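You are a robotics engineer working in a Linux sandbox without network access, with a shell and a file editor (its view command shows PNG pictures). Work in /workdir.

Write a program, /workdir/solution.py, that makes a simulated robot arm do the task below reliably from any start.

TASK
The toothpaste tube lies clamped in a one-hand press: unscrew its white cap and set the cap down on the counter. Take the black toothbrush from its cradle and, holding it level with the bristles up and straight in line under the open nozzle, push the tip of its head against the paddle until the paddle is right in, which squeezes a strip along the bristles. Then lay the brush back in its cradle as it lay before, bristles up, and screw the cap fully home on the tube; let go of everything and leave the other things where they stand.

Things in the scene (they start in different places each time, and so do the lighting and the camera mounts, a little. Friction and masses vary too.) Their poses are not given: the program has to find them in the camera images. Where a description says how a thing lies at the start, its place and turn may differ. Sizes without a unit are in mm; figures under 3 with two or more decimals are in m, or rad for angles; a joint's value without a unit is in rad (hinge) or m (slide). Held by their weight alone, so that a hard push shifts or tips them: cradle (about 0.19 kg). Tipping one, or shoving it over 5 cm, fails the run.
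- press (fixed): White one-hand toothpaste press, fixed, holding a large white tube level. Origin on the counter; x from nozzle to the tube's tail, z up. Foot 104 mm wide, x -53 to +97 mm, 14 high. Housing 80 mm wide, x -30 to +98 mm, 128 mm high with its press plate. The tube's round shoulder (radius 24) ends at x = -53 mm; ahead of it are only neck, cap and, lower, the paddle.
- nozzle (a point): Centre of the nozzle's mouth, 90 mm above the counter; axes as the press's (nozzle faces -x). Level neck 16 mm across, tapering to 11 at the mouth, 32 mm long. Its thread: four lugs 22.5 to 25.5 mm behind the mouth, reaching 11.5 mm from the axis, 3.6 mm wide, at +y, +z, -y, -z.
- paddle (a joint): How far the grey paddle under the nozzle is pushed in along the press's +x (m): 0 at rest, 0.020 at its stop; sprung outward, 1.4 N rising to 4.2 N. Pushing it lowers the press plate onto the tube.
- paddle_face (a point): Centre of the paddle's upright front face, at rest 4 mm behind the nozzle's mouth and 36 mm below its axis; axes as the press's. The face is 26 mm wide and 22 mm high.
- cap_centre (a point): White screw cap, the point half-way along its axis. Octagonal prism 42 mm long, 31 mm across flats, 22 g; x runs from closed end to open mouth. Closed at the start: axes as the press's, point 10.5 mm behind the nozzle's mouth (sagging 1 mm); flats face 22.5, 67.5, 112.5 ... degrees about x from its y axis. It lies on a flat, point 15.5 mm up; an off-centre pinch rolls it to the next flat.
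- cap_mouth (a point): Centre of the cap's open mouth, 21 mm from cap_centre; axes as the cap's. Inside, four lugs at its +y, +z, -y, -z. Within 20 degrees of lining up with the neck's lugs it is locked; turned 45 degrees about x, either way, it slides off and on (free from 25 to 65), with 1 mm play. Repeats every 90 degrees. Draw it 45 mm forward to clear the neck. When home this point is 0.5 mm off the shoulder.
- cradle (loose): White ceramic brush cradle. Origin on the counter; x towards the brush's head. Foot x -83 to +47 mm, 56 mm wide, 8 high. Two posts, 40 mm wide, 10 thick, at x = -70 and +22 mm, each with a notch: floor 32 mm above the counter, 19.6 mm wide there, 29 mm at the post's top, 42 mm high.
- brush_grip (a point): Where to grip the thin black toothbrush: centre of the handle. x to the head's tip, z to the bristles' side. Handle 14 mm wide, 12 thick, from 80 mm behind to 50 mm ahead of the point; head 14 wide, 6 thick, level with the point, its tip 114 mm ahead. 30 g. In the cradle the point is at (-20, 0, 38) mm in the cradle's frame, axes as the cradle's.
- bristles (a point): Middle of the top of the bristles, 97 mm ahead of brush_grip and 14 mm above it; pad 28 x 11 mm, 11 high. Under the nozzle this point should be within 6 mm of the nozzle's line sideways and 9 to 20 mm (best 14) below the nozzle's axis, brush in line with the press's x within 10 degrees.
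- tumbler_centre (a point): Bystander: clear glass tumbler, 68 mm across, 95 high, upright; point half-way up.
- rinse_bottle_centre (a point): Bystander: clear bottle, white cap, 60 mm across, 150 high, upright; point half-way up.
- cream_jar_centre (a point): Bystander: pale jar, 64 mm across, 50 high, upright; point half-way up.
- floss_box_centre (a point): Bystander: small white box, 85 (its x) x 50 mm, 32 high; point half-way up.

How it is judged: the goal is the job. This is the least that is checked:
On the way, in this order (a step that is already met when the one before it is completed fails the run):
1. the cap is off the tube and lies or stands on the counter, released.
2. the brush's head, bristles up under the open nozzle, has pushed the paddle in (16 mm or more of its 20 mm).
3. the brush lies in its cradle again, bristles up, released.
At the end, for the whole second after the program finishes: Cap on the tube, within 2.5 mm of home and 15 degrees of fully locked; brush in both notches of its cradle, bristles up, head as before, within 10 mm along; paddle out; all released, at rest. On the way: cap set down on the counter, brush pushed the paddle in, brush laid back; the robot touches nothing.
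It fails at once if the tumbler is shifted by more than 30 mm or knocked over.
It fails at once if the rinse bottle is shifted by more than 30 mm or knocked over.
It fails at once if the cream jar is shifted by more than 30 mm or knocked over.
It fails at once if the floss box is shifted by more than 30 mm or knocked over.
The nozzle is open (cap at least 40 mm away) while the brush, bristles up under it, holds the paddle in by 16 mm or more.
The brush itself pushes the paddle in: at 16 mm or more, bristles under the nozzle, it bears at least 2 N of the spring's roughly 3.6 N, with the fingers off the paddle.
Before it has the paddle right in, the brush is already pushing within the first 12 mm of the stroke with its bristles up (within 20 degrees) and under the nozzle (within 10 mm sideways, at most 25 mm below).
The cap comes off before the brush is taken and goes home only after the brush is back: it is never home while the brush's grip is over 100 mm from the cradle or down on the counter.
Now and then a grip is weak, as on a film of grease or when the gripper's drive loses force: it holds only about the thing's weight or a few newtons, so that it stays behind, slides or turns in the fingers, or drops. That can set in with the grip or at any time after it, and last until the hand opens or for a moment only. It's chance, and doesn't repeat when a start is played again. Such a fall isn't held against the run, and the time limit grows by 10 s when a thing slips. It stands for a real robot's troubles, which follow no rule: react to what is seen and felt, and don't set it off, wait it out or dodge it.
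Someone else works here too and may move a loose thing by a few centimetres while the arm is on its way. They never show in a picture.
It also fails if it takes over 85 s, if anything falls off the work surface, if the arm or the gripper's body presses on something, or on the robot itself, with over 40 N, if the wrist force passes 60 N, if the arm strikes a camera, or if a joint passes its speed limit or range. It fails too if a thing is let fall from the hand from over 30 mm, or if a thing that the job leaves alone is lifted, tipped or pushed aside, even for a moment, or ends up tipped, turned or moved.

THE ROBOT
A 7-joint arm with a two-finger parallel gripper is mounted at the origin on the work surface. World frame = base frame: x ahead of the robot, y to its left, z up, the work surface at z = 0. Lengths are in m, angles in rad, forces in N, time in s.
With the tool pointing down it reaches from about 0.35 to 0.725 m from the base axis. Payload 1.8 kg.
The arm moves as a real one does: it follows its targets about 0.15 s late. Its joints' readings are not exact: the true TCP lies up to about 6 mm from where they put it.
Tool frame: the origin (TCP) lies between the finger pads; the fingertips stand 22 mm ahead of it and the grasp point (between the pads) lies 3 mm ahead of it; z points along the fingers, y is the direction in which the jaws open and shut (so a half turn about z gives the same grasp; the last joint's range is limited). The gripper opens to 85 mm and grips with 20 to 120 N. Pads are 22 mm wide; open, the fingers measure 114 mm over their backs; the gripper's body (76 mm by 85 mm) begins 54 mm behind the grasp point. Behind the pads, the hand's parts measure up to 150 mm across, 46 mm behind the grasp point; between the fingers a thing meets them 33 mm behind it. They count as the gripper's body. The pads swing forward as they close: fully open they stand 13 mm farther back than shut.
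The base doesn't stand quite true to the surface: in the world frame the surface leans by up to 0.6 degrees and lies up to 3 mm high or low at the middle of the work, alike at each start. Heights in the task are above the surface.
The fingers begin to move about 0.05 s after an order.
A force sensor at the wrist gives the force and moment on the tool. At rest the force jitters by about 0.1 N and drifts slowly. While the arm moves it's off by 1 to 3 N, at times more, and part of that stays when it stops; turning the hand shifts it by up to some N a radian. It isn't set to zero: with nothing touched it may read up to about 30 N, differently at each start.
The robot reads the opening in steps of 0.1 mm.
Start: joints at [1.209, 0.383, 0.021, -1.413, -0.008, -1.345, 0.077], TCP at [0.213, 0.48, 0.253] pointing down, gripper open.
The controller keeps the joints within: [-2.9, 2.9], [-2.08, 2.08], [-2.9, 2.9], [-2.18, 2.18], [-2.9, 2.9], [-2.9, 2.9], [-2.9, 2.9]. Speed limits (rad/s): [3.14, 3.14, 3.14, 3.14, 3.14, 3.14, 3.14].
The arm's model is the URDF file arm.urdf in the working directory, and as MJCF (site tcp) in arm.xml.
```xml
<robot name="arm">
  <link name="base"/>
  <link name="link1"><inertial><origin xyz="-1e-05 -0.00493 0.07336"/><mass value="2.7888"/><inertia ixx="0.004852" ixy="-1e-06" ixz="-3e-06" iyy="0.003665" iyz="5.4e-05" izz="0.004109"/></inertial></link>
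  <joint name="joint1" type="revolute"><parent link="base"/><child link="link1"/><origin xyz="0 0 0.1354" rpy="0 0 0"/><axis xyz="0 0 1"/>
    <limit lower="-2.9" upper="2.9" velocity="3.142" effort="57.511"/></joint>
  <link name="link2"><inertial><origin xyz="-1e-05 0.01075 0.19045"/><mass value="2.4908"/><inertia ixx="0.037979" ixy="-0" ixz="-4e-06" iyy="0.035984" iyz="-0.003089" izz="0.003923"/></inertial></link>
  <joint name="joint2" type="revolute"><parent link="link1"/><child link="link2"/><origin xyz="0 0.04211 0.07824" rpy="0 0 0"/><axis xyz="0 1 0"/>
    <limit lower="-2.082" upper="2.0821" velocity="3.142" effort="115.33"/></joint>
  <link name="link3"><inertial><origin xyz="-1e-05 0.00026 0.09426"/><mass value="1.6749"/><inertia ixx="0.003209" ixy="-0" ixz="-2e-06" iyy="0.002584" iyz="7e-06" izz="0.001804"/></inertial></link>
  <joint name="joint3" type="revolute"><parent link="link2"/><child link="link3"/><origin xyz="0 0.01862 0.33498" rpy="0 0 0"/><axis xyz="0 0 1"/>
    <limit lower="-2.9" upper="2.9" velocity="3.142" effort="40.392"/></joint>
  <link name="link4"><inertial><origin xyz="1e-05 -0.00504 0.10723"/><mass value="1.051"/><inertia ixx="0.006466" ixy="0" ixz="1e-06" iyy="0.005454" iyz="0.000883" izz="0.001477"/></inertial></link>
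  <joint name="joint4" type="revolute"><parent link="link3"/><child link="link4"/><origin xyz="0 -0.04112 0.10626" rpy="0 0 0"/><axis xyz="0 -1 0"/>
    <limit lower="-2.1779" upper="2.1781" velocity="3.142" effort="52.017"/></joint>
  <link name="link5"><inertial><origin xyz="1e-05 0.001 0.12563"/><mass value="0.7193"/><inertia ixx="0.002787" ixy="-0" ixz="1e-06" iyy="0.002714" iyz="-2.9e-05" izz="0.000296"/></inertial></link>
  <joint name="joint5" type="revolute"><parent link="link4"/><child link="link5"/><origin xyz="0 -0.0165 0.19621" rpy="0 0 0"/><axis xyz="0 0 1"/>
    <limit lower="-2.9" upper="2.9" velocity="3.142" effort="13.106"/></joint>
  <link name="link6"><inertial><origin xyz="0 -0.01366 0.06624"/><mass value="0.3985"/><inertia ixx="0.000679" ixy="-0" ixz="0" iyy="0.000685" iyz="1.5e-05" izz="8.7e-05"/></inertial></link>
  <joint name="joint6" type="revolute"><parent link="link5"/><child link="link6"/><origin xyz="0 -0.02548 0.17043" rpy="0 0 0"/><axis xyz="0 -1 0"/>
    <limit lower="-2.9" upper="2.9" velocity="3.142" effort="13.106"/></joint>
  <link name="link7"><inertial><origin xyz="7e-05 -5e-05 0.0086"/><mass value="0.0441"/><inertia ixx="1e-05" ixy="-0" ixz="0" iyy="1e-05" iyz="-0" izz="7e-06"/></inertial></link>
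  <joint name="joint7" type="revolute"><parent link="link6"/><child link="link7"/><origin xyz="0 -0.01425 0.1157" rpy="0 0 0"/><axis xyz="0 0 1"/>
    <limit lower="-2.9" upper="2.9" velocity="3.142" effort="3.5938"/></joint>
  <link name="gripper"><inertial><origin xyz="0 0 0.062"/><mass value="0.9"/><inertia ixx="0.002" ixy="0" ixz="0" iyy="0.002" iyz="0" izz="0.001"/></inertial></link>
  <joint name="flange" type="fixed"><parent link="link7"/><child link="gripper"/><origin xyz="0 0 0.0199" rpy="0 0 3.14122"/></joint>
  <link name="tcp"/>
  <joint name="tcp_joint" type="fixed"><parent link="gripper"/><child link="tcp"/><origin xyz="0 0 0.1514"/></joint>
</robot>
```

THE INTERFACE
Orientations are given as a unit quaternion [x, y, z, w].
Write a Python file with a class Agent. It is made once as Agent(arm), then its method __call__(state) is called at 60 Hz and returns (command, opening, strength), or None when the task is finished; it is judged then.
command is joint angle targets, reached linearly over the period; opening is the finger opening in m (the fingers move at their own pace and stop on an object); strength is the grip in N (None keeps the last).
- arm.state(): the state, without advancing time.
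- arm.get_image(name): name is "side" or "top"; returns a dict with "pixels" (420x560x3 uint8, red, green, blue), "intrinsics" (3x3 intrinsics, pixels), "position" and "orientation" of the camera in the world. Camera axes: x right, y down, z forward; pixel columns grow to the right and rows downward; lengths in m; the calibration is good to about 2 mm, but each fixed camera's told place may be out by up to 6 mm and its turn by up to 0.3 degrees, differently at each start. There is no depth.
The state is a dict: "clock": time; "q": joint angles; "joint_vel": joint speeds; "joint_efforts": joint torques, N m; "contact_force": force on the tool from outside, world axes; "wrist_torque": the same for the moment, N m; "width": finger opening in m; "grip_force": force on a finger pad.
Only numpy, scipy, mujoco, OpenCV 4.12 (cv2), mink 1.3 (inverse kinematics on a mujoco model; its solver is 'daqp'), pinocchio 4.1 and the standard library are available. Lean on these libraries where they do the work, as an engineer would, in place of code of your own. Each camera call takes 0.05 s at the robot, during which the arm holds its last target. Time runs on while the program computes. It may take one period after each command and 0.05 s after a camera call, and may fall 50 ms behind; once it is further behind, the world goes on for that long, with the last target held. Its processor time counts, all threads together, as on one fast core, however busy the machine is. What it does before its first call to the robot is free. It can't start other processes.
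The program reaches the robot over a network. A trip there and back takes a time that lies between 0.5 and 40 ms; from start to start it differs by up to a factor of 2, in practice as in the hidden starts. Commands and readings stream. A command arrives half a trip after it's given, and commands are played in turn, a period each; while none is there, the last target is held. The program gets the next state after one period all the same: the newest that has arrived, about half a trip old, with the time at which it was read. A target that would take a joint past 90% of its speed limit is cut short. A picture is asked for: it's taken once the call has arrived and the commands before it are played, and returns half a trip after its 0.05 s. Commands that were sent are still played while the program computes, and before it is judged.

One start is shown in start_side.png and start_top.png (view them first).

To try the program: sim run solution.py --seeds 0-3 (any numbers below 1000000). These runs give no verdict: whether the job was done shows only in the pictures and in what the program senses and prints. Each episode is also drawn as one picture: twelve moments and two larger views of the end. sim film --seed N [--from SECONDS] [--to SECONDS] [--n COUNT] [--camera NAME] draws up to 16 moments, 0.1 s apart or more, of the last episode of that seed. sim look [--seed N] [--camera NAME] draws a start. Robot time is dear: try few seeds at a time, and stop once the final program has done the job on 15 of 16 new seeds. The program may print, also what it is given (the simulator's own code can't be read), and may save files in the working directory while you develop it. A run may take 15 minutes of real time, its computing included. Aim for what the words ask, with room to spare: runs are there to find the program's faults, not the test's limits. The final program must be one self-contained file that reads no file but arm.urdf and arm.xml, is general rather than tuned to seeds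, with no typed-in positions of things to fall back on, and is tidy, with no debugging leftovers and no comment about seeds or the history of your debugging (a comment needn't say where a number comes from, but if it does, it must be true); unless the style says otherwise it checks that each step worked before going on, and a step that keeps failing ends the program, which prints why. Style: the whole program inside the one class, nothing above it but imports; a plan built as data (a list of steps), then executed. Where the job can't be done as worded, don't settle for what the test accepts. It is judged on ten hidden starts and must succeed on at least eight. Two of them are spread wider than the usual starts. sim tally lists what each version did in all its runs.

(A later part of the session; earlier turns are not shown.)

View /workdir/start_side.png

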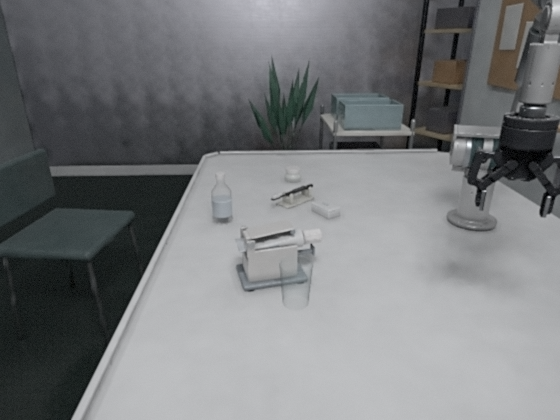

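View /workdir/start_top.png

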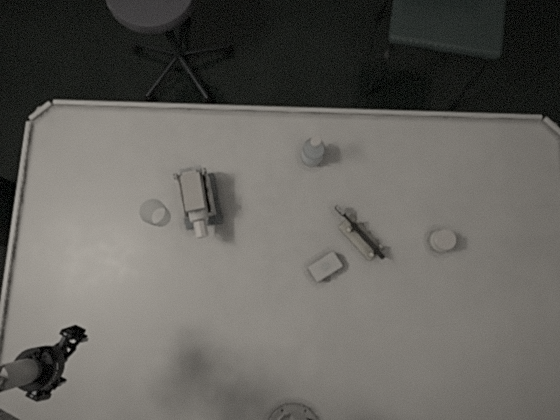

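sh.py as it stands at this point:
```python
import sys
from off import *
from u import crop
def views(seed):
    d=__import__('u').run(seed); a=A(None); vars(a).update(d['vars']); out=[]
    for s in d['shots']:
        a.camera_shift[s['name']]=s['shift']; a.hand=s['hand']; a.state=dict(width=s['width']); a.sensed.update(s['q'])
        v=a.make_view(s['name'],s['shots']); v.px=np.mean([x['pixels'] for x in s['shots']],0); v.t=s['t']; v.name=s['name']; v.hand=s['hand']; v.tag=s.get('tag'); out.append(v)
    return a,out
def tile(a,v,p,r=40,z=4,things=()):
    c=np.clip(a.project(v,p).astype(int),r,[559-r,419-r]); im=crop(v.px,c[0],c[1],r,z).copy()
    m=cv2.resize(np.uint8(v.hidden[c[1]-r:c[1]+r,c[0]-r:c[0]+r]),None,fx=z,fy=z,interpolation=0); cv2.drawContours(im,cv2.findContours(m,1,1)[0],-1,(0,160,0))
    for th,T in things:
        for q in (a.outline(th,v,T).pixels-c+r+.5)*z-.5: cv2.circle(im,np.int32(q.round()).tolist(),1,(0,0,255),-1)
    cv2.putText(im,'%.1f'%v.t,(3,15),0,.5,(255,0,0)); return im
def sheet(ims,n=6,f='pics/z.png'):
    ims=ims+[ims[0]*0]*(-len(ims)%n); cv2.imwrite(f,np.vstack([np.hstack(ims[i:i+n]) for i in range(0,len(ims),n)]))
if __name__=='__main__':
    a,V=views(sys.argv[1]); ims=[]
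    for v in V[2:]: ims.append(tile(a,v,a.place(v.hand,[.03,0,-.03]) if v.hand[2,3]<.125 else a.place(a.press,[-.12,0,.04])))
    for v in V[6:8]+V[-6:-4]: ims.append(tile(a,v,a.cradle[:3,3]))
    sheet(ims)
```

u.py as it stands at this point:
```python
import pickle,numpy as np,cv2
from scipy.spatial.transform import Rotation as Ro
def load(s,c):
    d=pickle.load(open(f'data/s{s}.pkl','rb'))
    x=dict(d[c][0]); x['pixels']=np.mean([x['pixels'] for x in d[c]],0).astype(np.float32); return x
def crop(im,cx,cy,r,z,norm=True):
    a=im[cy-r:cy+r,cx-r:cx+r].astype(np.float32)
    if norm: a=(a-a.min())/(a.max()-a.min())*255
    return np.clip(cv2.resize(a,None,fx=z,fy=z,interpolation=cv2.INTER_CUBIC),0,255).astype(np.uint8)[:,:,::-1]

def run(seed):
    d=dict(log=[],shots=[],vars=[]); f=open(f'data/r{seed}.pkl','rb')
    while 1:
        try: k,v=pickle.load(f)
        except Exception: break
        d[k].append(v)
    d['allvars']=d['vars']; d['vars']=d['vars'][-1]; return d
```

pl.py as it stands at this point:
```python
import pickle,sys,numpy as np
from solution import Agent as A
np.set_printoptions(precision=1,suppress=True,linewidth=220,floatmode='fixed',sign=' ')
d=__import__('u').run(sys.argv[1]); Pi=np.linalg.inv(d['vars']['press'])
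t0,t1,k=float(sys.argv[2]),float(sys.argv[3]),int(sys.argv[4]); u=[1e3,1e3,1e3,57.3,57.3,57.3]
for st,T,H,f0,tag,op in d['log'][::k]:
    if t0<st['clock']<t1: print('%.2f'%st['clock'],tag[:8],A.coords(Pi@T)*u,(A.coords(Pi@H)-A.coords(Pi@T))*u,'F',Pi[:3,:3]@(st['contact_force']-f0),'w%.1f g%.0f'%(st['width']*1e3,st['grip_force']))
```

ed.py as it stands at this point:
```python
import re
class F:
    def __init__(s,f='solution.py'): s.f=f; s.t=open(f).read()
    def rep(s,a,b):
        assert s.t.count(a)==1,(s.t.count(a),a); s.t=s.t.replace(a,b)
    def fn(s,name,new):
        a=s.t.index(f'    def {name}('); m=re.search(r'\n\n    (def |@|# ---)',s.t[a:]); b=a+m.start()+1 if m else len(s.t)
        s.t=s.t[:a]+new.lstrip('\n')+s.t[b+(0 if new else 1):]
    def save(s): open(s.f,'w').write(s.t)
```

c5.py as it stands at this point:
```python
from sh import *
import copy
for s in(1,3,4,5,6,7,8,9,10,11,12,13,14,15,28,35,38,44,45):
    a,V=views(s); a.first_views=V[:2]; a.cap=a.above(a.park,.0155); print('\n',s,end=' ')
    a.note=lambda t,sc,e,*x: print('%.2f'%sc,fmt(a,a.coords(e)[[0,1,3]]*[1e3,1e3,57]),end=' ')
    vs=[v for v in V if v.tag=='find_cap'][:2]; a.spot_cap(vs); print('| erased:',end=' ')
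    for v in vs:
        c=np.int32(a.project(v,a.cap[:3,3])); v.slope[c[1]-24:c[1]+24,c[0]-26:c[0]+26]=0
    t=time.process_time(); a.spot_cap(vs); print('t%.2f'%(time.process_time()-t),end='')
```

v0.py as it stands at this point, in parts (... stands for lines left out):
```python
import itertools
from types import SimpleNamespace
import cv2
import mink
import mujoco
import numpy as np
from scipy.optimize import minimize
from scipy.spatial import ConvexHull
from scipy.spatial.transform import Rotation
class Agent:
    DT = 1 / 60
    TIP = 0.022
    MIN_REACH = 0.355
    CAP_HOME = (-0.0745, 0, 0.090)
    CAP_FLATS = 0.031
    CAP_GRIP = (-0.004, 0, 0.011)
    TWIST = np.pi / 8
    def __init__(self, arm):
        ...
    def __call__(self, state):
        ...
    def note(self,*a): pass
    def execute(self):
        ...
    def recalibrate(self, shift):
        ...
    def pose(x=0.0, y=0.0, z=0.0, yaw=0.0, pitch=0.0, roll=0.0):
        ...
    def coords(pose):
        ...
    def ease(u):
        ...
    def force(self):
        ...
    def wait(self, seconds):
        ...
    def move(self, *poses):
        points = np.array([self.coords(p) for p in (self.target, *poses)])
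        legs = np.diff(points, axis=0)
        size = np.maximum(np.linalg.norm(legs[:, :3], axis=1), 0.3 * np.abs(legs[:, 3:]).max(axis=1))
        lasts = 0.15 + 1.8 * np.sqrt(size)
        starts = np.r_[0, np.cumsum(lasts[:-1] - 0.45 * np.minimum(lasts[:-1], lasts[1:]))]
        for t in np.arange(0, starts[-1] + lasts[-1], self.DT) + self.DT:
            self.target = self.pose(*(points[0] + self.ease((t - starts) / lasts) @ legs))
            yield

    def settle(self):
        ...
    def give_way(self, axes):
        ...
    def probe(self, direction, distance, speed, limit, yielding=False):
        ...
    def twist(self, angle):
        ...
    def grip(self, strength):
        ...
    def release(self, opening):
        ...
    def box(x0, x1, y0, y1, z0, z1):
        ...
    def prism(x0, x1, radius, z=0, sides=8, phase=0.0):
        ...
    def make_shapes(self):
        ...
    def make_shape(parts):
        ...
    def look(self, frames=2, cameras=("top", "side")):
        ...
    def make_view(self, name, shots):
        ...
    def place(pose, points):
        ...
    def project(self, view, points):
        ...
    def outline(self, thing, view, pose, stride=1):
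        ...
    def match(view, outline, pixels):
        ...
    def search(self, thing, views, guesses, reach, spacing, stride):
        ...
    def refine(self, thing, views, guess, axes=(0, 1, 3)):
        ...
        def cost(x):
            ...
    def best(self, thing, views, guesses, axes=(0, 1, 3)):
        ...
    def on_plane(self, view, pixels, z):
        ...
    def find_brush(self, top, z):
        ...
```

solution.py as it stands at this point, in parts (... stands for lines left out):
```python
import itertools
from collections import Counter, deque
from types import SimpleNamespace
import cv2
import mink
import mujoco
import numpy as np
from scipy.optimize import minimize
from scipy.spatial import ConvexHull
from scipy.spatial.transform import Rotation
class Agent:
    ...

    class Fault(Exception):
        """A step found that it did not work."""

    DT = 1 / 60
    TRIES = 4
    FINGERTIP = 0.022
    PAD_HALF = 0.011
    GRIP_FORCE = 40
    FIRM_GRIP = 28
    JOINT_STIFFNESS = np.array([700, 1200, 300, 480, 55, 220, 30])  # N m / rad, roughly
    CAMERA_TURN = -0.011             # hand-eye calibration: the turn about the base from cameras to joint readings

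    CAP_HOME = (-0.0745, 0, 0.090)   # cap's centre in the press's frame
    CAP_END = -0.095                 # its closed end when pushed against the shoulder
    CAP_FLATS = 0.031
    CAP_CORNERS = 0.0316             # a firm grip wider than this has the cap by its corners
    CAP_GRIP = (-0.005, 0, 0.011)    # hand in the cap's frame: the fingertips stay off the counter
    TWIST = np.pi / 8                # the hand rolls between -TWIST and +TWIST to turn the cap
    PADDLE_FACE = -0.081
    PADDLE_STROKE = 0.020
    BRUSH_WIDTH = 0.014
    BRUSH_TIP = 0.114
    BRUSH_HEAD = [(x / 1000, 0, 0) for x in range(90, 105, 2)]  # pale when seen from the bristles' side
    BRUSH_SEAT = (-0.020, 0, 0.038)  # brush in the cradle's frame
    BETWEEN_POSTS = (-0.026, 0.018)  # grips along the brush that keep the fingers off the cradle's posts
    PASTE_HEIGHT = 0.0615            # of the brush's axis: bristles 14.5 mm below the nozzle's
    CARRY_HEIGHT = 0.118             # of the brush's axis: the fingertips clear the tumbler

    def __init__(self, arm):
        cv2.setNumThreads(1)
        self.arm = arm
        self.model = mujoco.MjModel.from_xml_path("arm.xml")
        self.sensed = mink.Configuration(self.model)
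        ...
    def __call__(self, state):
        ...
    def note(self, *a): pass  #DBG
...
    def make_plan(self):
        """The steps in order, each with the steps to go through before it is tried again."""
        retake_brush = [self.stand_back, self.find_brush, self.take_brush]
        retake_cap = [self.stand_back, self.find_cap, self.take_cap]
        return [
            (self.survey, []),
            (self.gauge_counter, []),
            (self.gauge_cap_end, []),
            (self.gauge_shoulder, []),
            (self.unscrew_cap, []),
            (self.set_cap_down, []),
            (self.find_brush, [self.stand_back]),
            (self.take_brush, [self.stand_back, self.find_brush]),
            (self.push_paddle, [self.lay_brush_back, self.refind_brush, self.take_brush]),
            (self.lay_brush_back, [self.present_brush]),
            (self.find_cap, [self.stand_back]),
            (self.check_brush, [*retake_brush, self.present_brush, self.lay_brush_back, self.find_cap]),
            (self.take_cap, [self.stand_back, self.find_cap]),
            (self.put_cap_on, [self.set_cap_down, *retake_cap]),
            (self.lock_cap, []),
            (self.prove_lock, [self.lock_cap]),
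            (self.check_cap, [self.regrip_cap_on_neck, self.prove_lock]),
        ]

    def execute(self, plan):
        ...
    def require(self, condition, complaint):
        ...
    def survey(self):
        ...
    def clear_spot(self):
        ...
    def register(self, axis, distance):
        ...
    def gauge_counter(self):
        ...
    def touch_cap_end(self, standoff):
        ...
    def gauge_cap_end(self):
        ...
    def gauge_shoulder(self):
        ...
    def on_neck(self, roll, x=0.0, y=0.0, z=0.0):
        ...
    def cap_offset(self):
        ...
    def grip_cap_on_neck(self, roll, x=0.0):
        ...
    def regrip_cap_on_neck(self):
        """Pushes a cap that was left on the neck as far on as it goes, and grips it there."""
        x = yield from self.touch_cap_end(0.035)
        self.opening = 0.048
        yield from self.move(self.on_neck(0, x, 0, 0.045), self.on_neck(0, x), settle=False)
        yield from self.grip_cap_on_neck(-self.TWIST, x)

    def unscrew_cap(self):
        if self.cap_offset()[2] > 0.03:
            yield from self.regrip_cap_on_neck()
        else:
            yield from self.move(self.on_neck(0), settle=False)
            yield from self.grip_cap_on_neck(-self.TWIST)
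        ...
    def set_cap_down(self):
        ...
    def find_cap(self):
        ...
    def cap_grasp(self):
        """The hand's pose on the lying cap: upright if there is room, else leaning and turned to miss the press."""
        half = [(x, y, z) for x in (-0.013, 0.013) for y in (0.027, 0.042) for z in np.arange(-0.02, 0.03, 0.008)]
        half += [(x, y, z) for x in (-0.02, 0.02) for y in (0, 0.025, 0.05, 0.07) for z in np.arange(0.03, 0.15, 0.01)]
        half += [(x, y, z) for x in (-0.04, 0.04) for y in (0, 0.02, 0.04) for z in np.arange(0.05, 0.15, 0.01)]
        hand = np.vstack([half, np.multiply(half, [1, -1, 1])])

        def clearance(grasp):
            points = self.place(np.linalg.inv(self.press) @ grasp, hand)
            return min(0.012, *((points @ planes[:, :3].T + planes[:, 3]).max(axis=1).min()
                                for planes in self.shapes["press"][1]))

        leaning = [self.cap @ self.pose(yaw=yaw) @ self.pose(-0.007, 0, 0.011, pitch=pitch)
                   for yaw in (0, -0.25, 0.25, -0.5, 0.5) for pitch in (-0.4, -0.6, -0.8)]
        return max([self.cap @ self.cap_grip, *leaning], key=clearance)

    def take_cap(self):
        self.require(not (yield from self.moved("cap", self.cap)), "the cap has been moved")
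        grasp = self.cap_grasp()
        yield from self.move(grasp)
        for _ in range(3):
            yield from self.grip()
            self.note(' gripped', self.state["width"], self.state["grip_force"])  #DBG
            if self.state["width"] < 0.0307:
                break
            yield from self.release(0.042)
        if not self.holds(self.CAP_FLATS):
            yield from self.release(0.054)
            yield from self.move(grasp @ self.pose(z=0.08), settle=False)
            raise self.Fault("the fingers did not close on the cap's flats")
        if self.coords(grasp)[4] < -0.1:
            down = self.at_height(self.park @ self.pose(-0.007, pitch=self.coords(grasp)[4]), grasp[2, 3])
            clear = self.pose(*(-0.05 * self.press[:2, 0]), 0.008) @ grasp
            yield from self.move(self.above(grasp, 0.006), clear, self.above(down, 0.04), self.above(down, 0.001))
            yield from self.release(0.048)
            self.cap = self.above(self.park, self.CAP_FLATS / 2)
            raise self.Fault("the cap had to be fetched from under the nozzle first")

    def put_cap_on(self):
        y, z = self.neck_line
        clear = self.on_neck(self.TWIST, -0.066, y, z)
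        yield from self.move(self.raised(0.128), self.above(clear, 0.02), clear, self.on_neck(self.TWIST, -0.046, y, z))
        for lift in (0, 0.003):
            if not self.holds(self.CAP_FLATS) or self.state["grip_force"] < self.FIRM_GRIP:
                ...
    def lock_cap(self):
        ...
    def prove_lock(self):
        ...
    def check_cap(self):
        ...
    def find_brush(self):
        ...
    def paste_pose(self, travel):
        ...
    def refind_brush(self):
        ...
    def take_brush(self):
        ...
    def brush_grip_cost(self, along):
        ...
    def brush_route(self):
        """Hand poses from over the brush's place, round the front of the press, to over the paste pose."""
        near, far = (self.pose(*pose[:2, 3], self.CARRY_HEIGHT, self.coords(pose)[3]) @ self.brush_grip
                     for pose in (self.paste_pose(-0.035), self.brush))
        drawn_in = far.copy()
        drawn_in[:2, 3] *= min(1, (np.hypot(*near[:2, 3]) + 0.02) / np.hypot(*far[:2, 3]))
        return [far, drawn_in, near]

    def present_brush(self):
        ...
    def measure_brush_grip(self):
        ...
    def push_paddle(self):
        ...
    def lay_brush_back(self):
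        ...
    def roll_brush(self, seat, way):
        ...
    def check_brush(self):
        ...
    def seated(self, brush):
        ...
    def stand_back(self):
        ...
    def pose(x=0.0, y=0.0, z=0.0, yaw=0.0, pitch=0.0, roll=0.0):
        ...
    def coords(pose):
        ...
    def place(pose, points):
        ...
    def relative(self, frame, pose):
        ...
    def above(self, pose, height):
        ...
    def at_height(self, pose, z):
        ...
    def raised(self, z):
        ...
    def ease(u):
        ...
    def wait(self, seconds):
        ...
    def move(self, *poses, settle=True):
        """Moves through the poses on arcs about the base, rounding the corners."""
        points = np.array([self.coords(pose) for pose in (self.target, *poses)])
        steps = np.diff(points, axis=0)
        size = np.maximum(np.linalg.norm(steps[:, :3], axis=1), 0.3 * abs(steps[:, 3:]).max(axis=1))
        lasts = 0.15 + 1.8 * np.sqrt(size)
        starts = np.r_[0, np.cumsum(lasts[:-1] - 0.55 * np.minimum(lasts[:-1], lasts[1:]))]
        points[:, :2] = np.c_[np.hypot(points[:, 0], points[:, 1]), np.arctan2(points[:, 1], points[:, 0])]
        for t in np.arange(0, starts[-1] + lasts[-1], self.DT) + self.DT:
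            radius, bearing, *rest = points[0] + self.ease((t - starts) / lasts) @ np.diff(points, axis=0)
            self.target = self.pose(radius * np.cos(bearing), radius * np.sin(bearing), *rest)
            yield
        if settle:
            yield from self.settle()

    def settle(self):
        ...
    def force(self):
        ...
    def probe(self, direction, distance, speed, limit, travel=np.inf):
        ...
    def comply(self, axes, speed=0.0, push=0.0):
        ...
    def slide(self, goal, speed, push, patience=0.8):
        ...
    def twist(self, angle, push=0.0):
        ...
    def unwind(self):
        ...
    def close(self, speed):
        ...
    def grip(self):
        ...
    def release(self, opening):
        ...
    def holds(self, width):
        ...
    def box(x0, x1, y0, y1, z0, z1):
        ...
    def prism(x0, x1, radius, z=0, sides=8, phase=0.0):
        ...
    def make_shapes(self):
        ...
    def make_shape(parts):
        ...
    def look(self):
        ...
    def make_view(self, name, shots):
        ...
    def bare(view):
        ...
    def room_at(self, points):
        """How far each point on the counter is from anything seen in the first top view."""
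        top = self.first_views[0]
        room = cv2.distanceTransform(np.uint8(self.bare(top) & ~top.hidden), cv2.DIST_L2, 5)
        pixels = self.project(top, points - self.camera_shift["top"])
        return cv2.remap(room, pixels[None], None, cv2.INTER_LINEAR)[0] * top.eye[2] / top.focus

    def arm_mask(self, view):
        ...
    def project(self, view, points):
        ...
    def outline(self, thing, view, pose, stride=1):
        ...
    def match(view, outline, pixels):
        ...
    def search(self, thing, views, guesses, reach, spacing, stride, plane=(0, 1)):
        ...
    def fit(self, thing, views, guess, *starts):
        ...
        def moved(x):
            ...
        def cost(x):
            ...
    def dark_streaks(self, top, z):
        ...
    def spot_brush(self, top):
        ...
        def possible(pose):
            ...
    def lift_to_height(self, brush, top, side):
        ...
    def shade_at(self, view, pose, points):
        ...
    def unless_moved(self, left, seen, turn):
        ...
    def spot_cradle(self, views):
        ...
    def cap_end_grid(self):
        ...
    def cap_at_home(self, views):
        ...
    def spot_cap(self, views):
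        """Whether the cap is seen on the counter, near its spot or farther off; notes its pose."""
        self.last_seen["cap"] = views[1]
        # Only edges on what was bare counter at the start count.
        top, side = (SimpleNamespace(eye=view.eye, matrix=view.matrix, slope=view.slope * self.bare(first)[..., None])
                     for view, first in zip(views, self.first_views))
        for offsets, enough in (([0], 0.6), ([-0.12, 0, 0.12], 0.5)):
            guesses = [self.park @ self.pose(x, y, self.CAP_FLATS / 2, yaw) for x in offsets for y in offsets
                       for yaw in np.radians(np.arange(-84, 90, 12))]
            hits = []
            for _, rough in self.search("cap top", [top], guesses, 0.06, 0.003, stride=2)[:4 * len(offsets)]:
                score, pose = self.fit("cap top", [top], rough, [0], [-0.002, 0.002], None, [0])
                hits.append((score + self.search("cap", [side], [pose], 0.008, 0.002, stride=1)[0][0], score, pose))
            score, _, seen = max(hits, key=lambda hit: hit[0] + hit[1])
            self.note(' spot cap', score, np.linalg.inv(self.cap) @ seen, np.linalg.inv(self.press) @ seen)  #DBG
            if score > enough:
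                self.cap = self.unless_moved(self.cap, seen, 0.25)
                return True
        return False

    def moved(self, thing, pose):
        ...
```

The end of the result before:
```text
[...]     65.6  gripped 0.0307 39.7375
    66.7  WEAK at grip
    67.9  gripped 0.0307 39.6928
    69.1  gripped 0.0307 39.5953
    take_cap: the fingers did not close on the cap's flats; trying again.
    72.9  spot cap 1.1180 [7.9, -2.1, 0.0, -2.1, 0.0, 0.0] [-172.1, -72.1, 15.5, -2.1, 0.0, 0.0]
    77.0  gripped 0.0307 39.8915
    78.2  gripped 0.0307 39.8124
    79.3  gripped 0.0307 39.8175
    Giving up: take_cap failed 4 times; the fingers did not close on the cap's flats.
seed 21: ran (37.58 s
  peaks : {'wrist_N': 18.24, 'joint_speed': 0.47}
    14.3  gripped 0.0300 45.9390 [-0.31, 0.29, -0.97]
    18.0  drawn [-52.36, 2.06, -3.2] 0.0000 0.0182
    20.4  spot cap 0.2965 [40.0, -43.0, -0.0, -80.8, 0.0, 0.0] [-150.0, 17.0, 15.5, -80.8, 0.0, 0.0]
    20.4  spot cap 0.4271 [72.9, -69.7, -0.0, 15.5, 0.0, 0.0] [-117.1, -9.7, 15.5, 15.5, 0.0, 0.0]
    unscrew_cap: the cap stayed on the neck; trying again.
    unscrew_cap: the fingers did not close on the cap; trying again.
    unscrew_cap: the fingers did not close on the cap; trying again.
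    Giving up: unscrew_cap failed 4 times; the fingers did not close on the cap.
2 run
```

```bash
cd /workdir; python - <<'E'
from sh import *
from u import run
ims=[]
a,V=views(19); ims+=[tile(a,v,a.place(a.press,[-.1,0,.02]),20,8) for v in V[2:4]]+[tile(a,v,a.cap[:3,3],20,8) for v in V if 50.5<v.t<51.5]
a,V=views(21); ims+=[tile(a,v,a.place(a.press,[-.11,0,.02]),20,8) for v in V[0:4]]
sheet(ims,4)
for s in (19,28,10,16,17,20):
    L=run(s)['log']; v=np.abs([l[0]['joint_vel'] for l in L]); i,j=np.unravel_index(v.argmax(),v.shape); print(s,v.max(),j+1,L[i][0]['clock'],L[i][4])
E
python pl.py 19 42.5 48 10
```

View /workdir/pics/z.png

```text
19 3.140848539460227 7 47.8333  gripped
28 2.7901645095003462 7 37.9083  spot cradle
10 2.562904412442592 7 28.4333 push_paddle
16 1.679736377718558 1 42.5667 stand_back
17 1.747577604146584 7 29.3 push_paddle
20 2.12767776650623 1 20.1083  drawn
42.67  moved? [-98.8  -5.5  26.6 -15.6 -45.8   0.0] [-6.3  3.6 11.5  0.2  2.5 -3.2] F [ 0.0  0.2 -0.0] w54.0 g0
42.83  moved? [-98.6  -5.5  26.5 -15.6 -45.8   0.0] [ 1.2 -2.7  1.4  0.0  1.7 -2.0] F [ 0.1 -0.1 -0.3] w54.0 g0
43.00  moved? [-98.6  -5.5  26.5 -15.6 -45.8   0.0] [ 2.1 -1.2  0.3 -0.0  1.6 -1.6] F [-0.2 -0.3  0.3] w54.0 g0
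43.17  moved? [-98.6  -5.5  26.5 -15.6 -45.8   0.0] [ 1.8  1.0  0.2  0.1  1.6 -1.5] F [-0.2 -0.3  0.2] w54.0 g0
43.33  moved? [-98.6  -5.5  26.5 -15.6 -45.8   0.0] [ 1.5  3.4  0.1  0.3  1.6 -1.5] F [-0.5  0.5  0.7] w54.0 g0
43.50  moved? [-98.6  -5.5  26.5 -15.6 -45.8   0.0] [ 1.7  2.0  0.1  0.2  1.6 -1.5] F [ 0.1 -0.0 -0.2] w54.0 g0
43.67  moved? [-98.6  -5.5  26.5 -15.6 -45.8   0.0] [ 1.8  1.1  0.0  0.0  1.6 -1.5] F [ 0.1 -0.1 -0.2] w48.9 g0
43.83  moved? [-98.6  -5.5  26.5 -15.6 -45.8   0.0] [ 2.1  0.8  0.4  0.2  1.5 -1.6] F [ 0.1  0.3  1.5] w43.2 g20
44.00  moved? [-98.6  -5.5  26.5 -15.6 -45.8   0.0] [ 2.3  0.8  0.6  0.3  1.5 -1.7] F [-0.1  0.4  2.4] w41.6 g40
44.17  moved? [-98.6  -5.5  26.5 -15.6 -45.8   0.0] [ 2.3  0.7  0.6  0.3  1.5 -1.7] F [ 0.3  0.4  2.3] w41.5 g40
44.33  gripped [-98.6  -5.5  26.5 -15.6 -45.8   0.0] [ 2.3  0.7  0.6  0.3  1.5 -1.7] F [ 0.4  0.6  2.2] w41.5 g40
44.50  gripped [-98.6  -5.5  26.5 -15.6 -45.8   0.0] [ 2.3  0.7  0.5  0.3  1.5 -1.7] F [-0.5  0.8  3.4] w41.5 g40
44.67  gripped [-98.6  -5.5  26.5 -15.6 -45.8   0.0] [ 2.3  0.7  0.5  0.3  1.5 -1.7] F [-0.8  0.7  3.8] w41.5 g40
44.83  gripped [-98.6  -5.5  26.5 -15.6 -45.8   0.0] [ 2.3  0.7  0.5  0.3  1.5 -1.7] F [-0.7  0.8  4.1] w41.5 g40
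45.00  gripped [-98.6  -5.5  26.5 -15.6 -45.8   0.0] [ 1.4 -0.9 -0.8  0.1  1.7 -1.8] F [ 0.0 -0.0  0.4] w30.5 g27
45.17  WEAK at [-98.6  -5.5  26.5 -15.6 -45.8   0.0] [ 1.6 -1.5 -0.8 -0.1  1.7 -1.7] F [-0.1 -0.2 -0.1] w30.6 g23
45.33  WEAK at [-98.6  -5.5  26.5 -15.6 -45.8   0.0] [ 1.6 -1.4 -0.8 -0.1  1.7 -1.7] F [ 0.3  0.0 -0.1] w33.2 g0
45.50  WEAK at [-98.6  -5.5  26.5 -15.6 -45.8   0.0] [ 1.5 -0.9 -0.8 -0.0  1.7 -1.7] F [ 0.1 -0.2  0.1] w42.1 g0
45.67  WEAK at [-98.6  -5.5  26.5 -15.6 -45.8   0.0] [ 1.5 -0.8 -0.8 -0.0  1.7 -1.7] F [ 0.3  0.0 -0.2] w45.6 g0
45.83  WEAK at [-98.6  -5.5  26.5 -15.6 -45.8   0.0] [ 1.5 -0.7 -0.8 -0.0  1.7 -1.7] F [ 0.4  0.0 -0.0] w38.0 g0
46.00  WEAK at [-98.6  -5.5  26.5 -15.6 -45.8   0.0] [ 1.6 -0.8 -0.7 -0.0  1.7 -1.7] F [ 0.4 -0.4  0.1] w30.7 g21
46.17  WEAK at [-98.6  -5.5  26.5 -15.6 -45.8   0.0] [ 1.6 -0.8 -0.7 -0.1  1.6 -1.6] F [ 3.0 -0.9  1.3] w30.1 g45
46.33  WEAK at [-98.6  -5.5  26.5 -15.6 -45.8   0.0] [ 1.6 -0.8 -0.7 -0.2  1.6 -1.6] F [ 0.3  0.1  1.2] w30.1 g45
46.50  gripped [-98.6  -5.5  28.4 -15.6 -45.8   0.0] [ 1.6 -0.8 -2.6 -0.2  1.6 -1.6] F [ 0.3 -0.0  1.0] w30.1 g45
46.67  gripped [-105.3   -5.4   32.8  -15.6  -45.8    0.0] [ 7.5 -1.8 -6.8 -0.3  1.9 -1.7] F [ 0.8  0.7 -1.0] w30.1 g45
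46.83  gripped [-131.3   -6.0   34.1  -15.4  -45.8    0.0] [26.4 -4.4 -4.8 -0.9  3.1 -3.1] F [ 0.3 -0.9 -0.9] w30.1 g45
47.00  gripped [-156.6  -22.4   42.4  -11.7  -45.8    0.0] [ 29.4  15.2 -10.5  -3.8   6.3  -6.8] F [ 0.1  1.2 -3.6] w30.1 g45
47.17  gripped [-174.6  -51.5   56.8   -4.7  -45.8    0.0] [ 25.4  31.9 -16.0  -7.5  12.6  -9.7] F [ 1.8 -0.4 -1.5] w30.1 g45
47.33  gripped [-186.1  -68.7   55.7   -0.3  -45.8   -0.0] [21.2 28.8 -8.5 -8.5 19.5 -8.0] F [ 1.2  1.0  1.3] w30.1 g45
47.50  gripped [-187.0  -70.0   34.1   -0.0  -45.8   -0.0] [ 1.6 28.7  3.8 -7.2 24.9 -3.2] F [ 0.5 -0.8 -0.6] w30.1 g45
47.67  gripped [-187.0  -70.0   27.5   -0.0  -45.8   -0.0] [-6.3 35.0  5.6 -4.5 25.8  2.1] F [-2.8 -0.7 14.7] w30.1 g46
47.83  gripped [-187.0  -70.0   27.5   -0.0  -45.8   -0.0] [-2.9 39.7  4.9 -4.1 22.7  6.7] F [-2.1 -1.5  8.4] w30.1 g46
```

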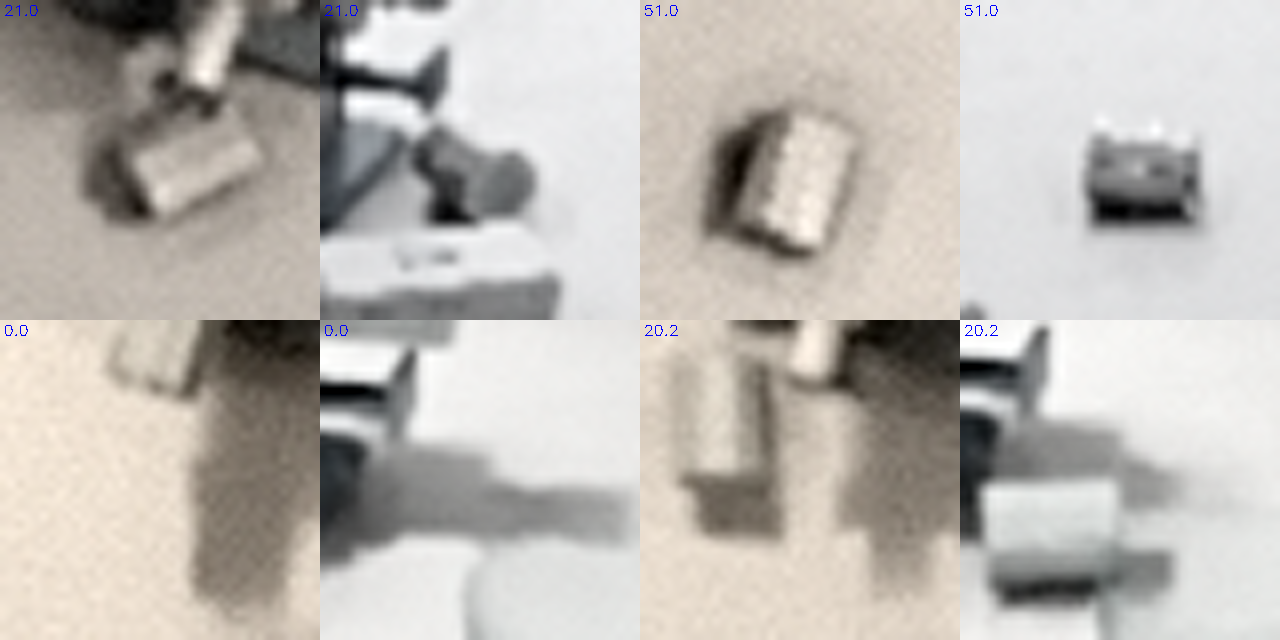

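```bash
cd /workdir; python - <<'E'
from ed import F
f=F()
f.rep('''        return max([self.cap @ self.cap_grip, *leaning], key=clearance)
''','''        in_reach = [grasp for grasp in leaning if np.hypot(*self.place(grasp, [0, 0, self.WRIST])[:2]) > 0.375]
        grasp = max([self.cap @ self.cap_grip, *in_reach], key=clearance)
        self.require(clearance(grasp) > 0, "the cap lies too close to the press to be gripped")
        return grasp
''')
f.rep("    PAD_HALF = 0.011\n","    PAD_HALF = 0.011\n    WRIST = 0.287                    # from the TCP back to joint 6\n")
f.fn('take_cap','''
    def take_cap(self):
        self.require(not (yield from self.moved("cap", self.cap)), "the cap has been moved")
        grasp = self.cap_grasp()
        yield from self.move(grasp)
        yield from self.grip()
        if self.state["width"] > self.CAP_FLATS:
            yield from self.release(self.state["width"] + 0.011)
            yield from self.grip()
        self.note(' gripped', self.state["width"], self.state["grip_force"])  #DBG
        if not self.holds(self.CAP_FLATS):
            yield from self.release(0.054)
            yield from self.move(grasp @ self.pose(z=0.06), settle=False)
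            raise self.Fault("the fingers did not close on the cap's flats")
        if self.coords(grasp)[4] < -0.1:
            clear = self.pose(*(-0.05 * self.press[:2, 0]), 0.015) @ grasp @ self.pose(pitch=0.25)
            yield from self.move(self.above(grasp, 0.006), clear, self.above(self.park, 0.075),
                                 self.above(self.park, 0.05))
            yield from self.probe([0, 0, -1], 0.03, 0.015, 2.5)
            yield from self.release(0.048)
            self.cap = self.above(self.park, self.CAP_FLATS / 2)
            raise self.Fault("the cap had to be fetched from under the nozzle first")
''')
f.rep('''        steps = np.diff(points, axis=0)
        size = np.maximum(np.linalg.norm(steps[:, :3], axis=1), 0.3 * abs(steps[:, 3:]).max(axis=1))
        lasts = 0.15 + 1.8 * np.sqrt(size)
        starts = np.r_[0, np.cumsum(lasts[:-1] - 0.55 * np.minimum(lasts[:-1], lasts[1:]))]
        points[:, :2] = np.c_[np.hypot(points[:, 0], points[:, 1]), np.arctan2(points[:, 1], points[:, 0])]
''','''        lengths = np.linalg.norm(np.diff(points[:, :3], axis=0), axis=1)
        points[:, :2] = np.c_[np.hypot(points[:, 0], points[:, 1]), np.arctan2(points[:, 1], points[:, 0])]
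        legs = np.diff(points, axis=0)
        wrist_turns = abs(np.c_[legs[:, 3] - legs[:, 1], legs[:, 4:]]).max(axis=1)
        lasts = np.maximum(0.15 + 1.8 * np.sqrt(np.maximum(lengths, 0.3 * wrist_turns)), 0.9 * wrist_turns)
        starts = np.r_[0, np.cumsum(lasts[:-1] - 0.55 * np.minimum(lasts[:-1], lasts[1:]))]
''')
f.rep("/ lasts) @ np.diff(points, axis=0)","/ lasts) @ legs")
f.rep("CARRY_HEIGHT = 0.118  ","CARRY_HEIGHT = 0.126  ")
f.rep("(np.hypot(*near[:2, 3]) + 0.02) / np.hypot","np.hypot(*near[:2, 3]) / np.hypot")
f.rep('''        # Only edges on what was bare counter at the start count.
        top, side = (SimpleNamespace(eye=view.eye, matrix=view.matrix, slope=view.slope * self.bare(first)[..., None])
                     for view, first in zip(views, self.first_views))
        for offsets, enough in (([0], 0.6), ([-0.12, 0, 0.12], 0.5)):
            guesses = [self.park @ self.pose(x, y, self.CAP_FLATS / 2, yaw) for x in offsets for y in offsets
                       for yaw in np.radians(np.arange(-84, 90, 12))]
''','''        top, side = map(self.new_edges, views, self.first_views)
        between = (self.park[:3, 3] + self.place(self.press, [-0.12, 0, 0])) / 2 + [0, 0, self.CAP_FLATS / 2]
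        yaws = self.coords(self.press)[3] + np.radians(np.arange(-84, 90, 12))
        for centre, offsets, enough in ((self.cap[:3, 3], [0], 0.65), (between, [-0.12, 0, 0.12], 0.58)):
            guesses = [self.pose(*(centre + [x, y, 0]), yaw) for x in offsets for y in offsets for yaw in yaws]
''')
f.rep("            if score > enough:","            if score > enough or from_top > 0.42:")
f.rep("score, _, seen = max(hits, key=lambda hit: hit[0] + hit[1])","score, from_top, seen = max(hits, key=lambda hit: hit[0] + hit[1])")
f.rep("self.note(' spot cap', score,","self.note(' spot cap', (score, from_top),")
f.fn('bare','''
    def new_edges(view, first):
        """The view without the edges that the first one had too."""
        changed = np.linalg.norm(view.slope - first.slope, axis=2) > 0.7 * np.linalg.norm(view.slope, axis=2)
        return SimpleNamespace(eye=view.eye, matrix=view.matrix, slope=view.slope * changed[..., None])
''')
f.rep('''        room = cv2.distanceTransform(np.uint8(self.bare(top) & ~top.hidden)''','''        bare = np.linalg.norm(cv2.GaussianBlur(top.slope, (0, 0), 1.0), axis=2) < 0.018
        room = cv2.distanceTransform(np.uint8(bare & ~top.hidden)''')
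f.save()
E
cat > c5.py <<'E'
from sh import *
for s in(1,3,4,5,6,7,8,9,10,11,12,13,14,15,28,38,44,35,45,16,17,18,19,20,21):
    A.CAMERA_TURN=-.011 if s in(35,45,16,17,18,19,20,21) else 0
    a,V=views(s); a.first_views=V[:2]; a.cap=a.above(a.park,.0155); print('\n',s,end=' ')
    a.note=lambda t,sc,e,*x: print(fmt(a,sc),fmt(a,(a.coords(e)[[0,1,3]]*[1e3,1e3,57]).round()),end=' ')
    vs=[v for v in V if v.tag in('find_cap','unscrew_cap')][:2]; print(a.spot_cap(vs),'| erased:',end=' ')
    for v in vs:
        c=np.int32(a.project(v,a.cap[:3,3])); v.slope[c[1]-24:c[1]+24,c[0]-26:c[0]+26]=0
    print(a.spot_cap(vs),end='')
E
OMP_NUM_THREADS=1 python c5.py
```

```text

 1 (1.066 0.525) [0.0, 3.0, 1.0] True | erased: (0.038 0.038) [-29.0, -72.0, -60.0] (0.183 0.177) [170.0, 28.0, 82.0] False
 3 (1.037 0.576) [1.0, -0.0, 6.0] True | erased: (0.136 0.136) [95.0, 3.0, 47.0] (0.224 0.224) [201.0, 43.0, -12.0] False
 4 (1.047 0.569) [0.0, -2.0, 4.0] True | erased: (0.173 0.087) [74.0, -32.0, 25.0] (0.370 0.278) [-89.0, -235.0, -84.0] False
 5 (0.871 0.546) [3.0, -3.0, -1.0] True | erased: (0.148 0.098) [82.0, 30.0, 64.0] (0.262 0.197) [130.0, 55.0, -9.0] False
 6 (0.869 0.406) [-1.0, -1.0, 0.0] True | erased: (0.082 0.037) [76.0, -26.0, 25.0] (0.429 0.304) [124.0, -47.0, -9.0] False
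 7 (0.936 0.538) [4.0, -1.0, 5.0] True | erased: (0.061 0.061) [36.0, 78.0, -78.0] (0.239 0.226) [151.0, 147.0, -49.0] False
 8 (1.079 0.574) [0.0, 0.0, 3.0] True | erased: (0.189 0.069) [-29.0, 68.0, -10.0] (0.455 0.414) [-97.0, -203.0, 60.0] False
 9 (1.008 0.483) [-0.0, 4.0, -1.0] True | erased: (0.105 0.105) [84.0, 27.0, 57.0] (0.256 0.256) [107.0, 47.0, -11.0] False
 10 (0.859 0.491) [1.0, 1.0, -1.0] True | erased: (0.080 0.069) [60.0, -66.0, 1.0] (0.362 0.319) [-107.0, -229.0, 87.0] False
 11 (1.024 0.581) [-2.0, -2.0, 3.0] True | erased: (0.150 0.057) [50.0, -68.0, 4.0] (0.335 0.229) [117.0, -34.0, -85.0] False
 12 (1.087 0.497) [4.0, -3.0, -1.0] True | erased: (0.119 0.117) [69.0, 64.0, -7.0] (0.199 0.197) [92.0, 51.0, -28.0] False
 13 (0.889 0.532) [2.0, 1.0, 0.0] True | erased: (0.178 0.121) [82.0, 32.0, 68.0] (0.271 0.195) [105.0, 47.0, -10.0] False
 14 (1.094 0.565) [0.0, -5.0, -1.0] True | erased: (0.058 0.040) [-54.0, 48.0, -1.0] (0.281 0.270) [111.0, 40.0, 87.0] False
 15 (1.053 0.509) [-1.0, -1.0, 0.0] True | erased: (0.139 0.067) [78.0, -34.0, -73.0] (0.467 0.401) [2.0, -295.0, 79.0] False
 28 (1.013 0.544) [-4.0, -3.0, -1.0] True | erased: (0.132 0.068) [55.0, -59.0, 70.0] (0.371 0.354) [168.0, -113.0, -85.0] False
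 38 (0.993 0.483) [1.0, -0.0, -4.0] True | erased: (0.144 0.094) [89.0, 20.0, 67.0] (0.298 0.283) [215.0, -60.0, 7.0] False
 44 (0.988 0.526) [0.0, -0.0, 1.0] True | erased: (0.085 0.052) [-53.0, 63.0, 81.0] (0.315 0.286) [169.0, -256.0, 7.0] False
 35 (0.877 0.316) [-3.0, 1.0, -2.0] True | erased: (0.064 0.064) [85.0, 25.0, -26.0] (0.220 0.212) [117.0, 36.0, -3.0] False
 45 (0.979 0.483) [-1.0, 3.0, 1.0] True | erased: (0.102 0.048) [71.0, -41.0, 11.0] (0.325 0.295) [142.0, -74.0, 6.0] False
 16 (0.947 0.463) [4.0, -1.0, -2.0] True | erased: (0.196 0.196) [-28.0, 82.0, 47.0] (0.385 0.331) [-58.0, 119.0, 11.0] False
 17 (0.776 0.340) [1.0, 3.0, -2.0] True | erased: (0.308 0.195) [29.0, -104.0, -15.0] (0.502 0.246) [-64.0, -168.0, -2.0] False
 18 (1.097 0.603) [1.0, -0.0, 3.0] True | erased: (0.063 0.049) [-74.0, -12.0, 59.0] (0.349 0.177) [104.0, 239.0, -77.0] False
 19 (0.329 0.162) [43.0, 68.0, -74.0] (1.028 0.532) [88.0, 62.0, -48.0] True | erased: (0.104 0.104) [-54.0, 55.0, 73.0] (0.125 0.125) [-73.0, 82.0, -17.0] False
 20 (0.218 0.212) [106.0, 43.0, -2.0] (0.235 0.230) [107.0, 43.0, 1.0] False | erased: (0.214 0.212) [106.0, 43.0, -1.0] (0.231 0.230) [107.0, 43.0, 1.0] False
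 21 (0.349 0.179) [43.0, -51.0, -70.0] (0.703 0.325) [112.0, -50.0, 29.0] True | erased: (0.116 0.078) [-84.0, 1.0, 43.0] (0.150 0.106) [-91.0, 2.0, -86.0] False
```

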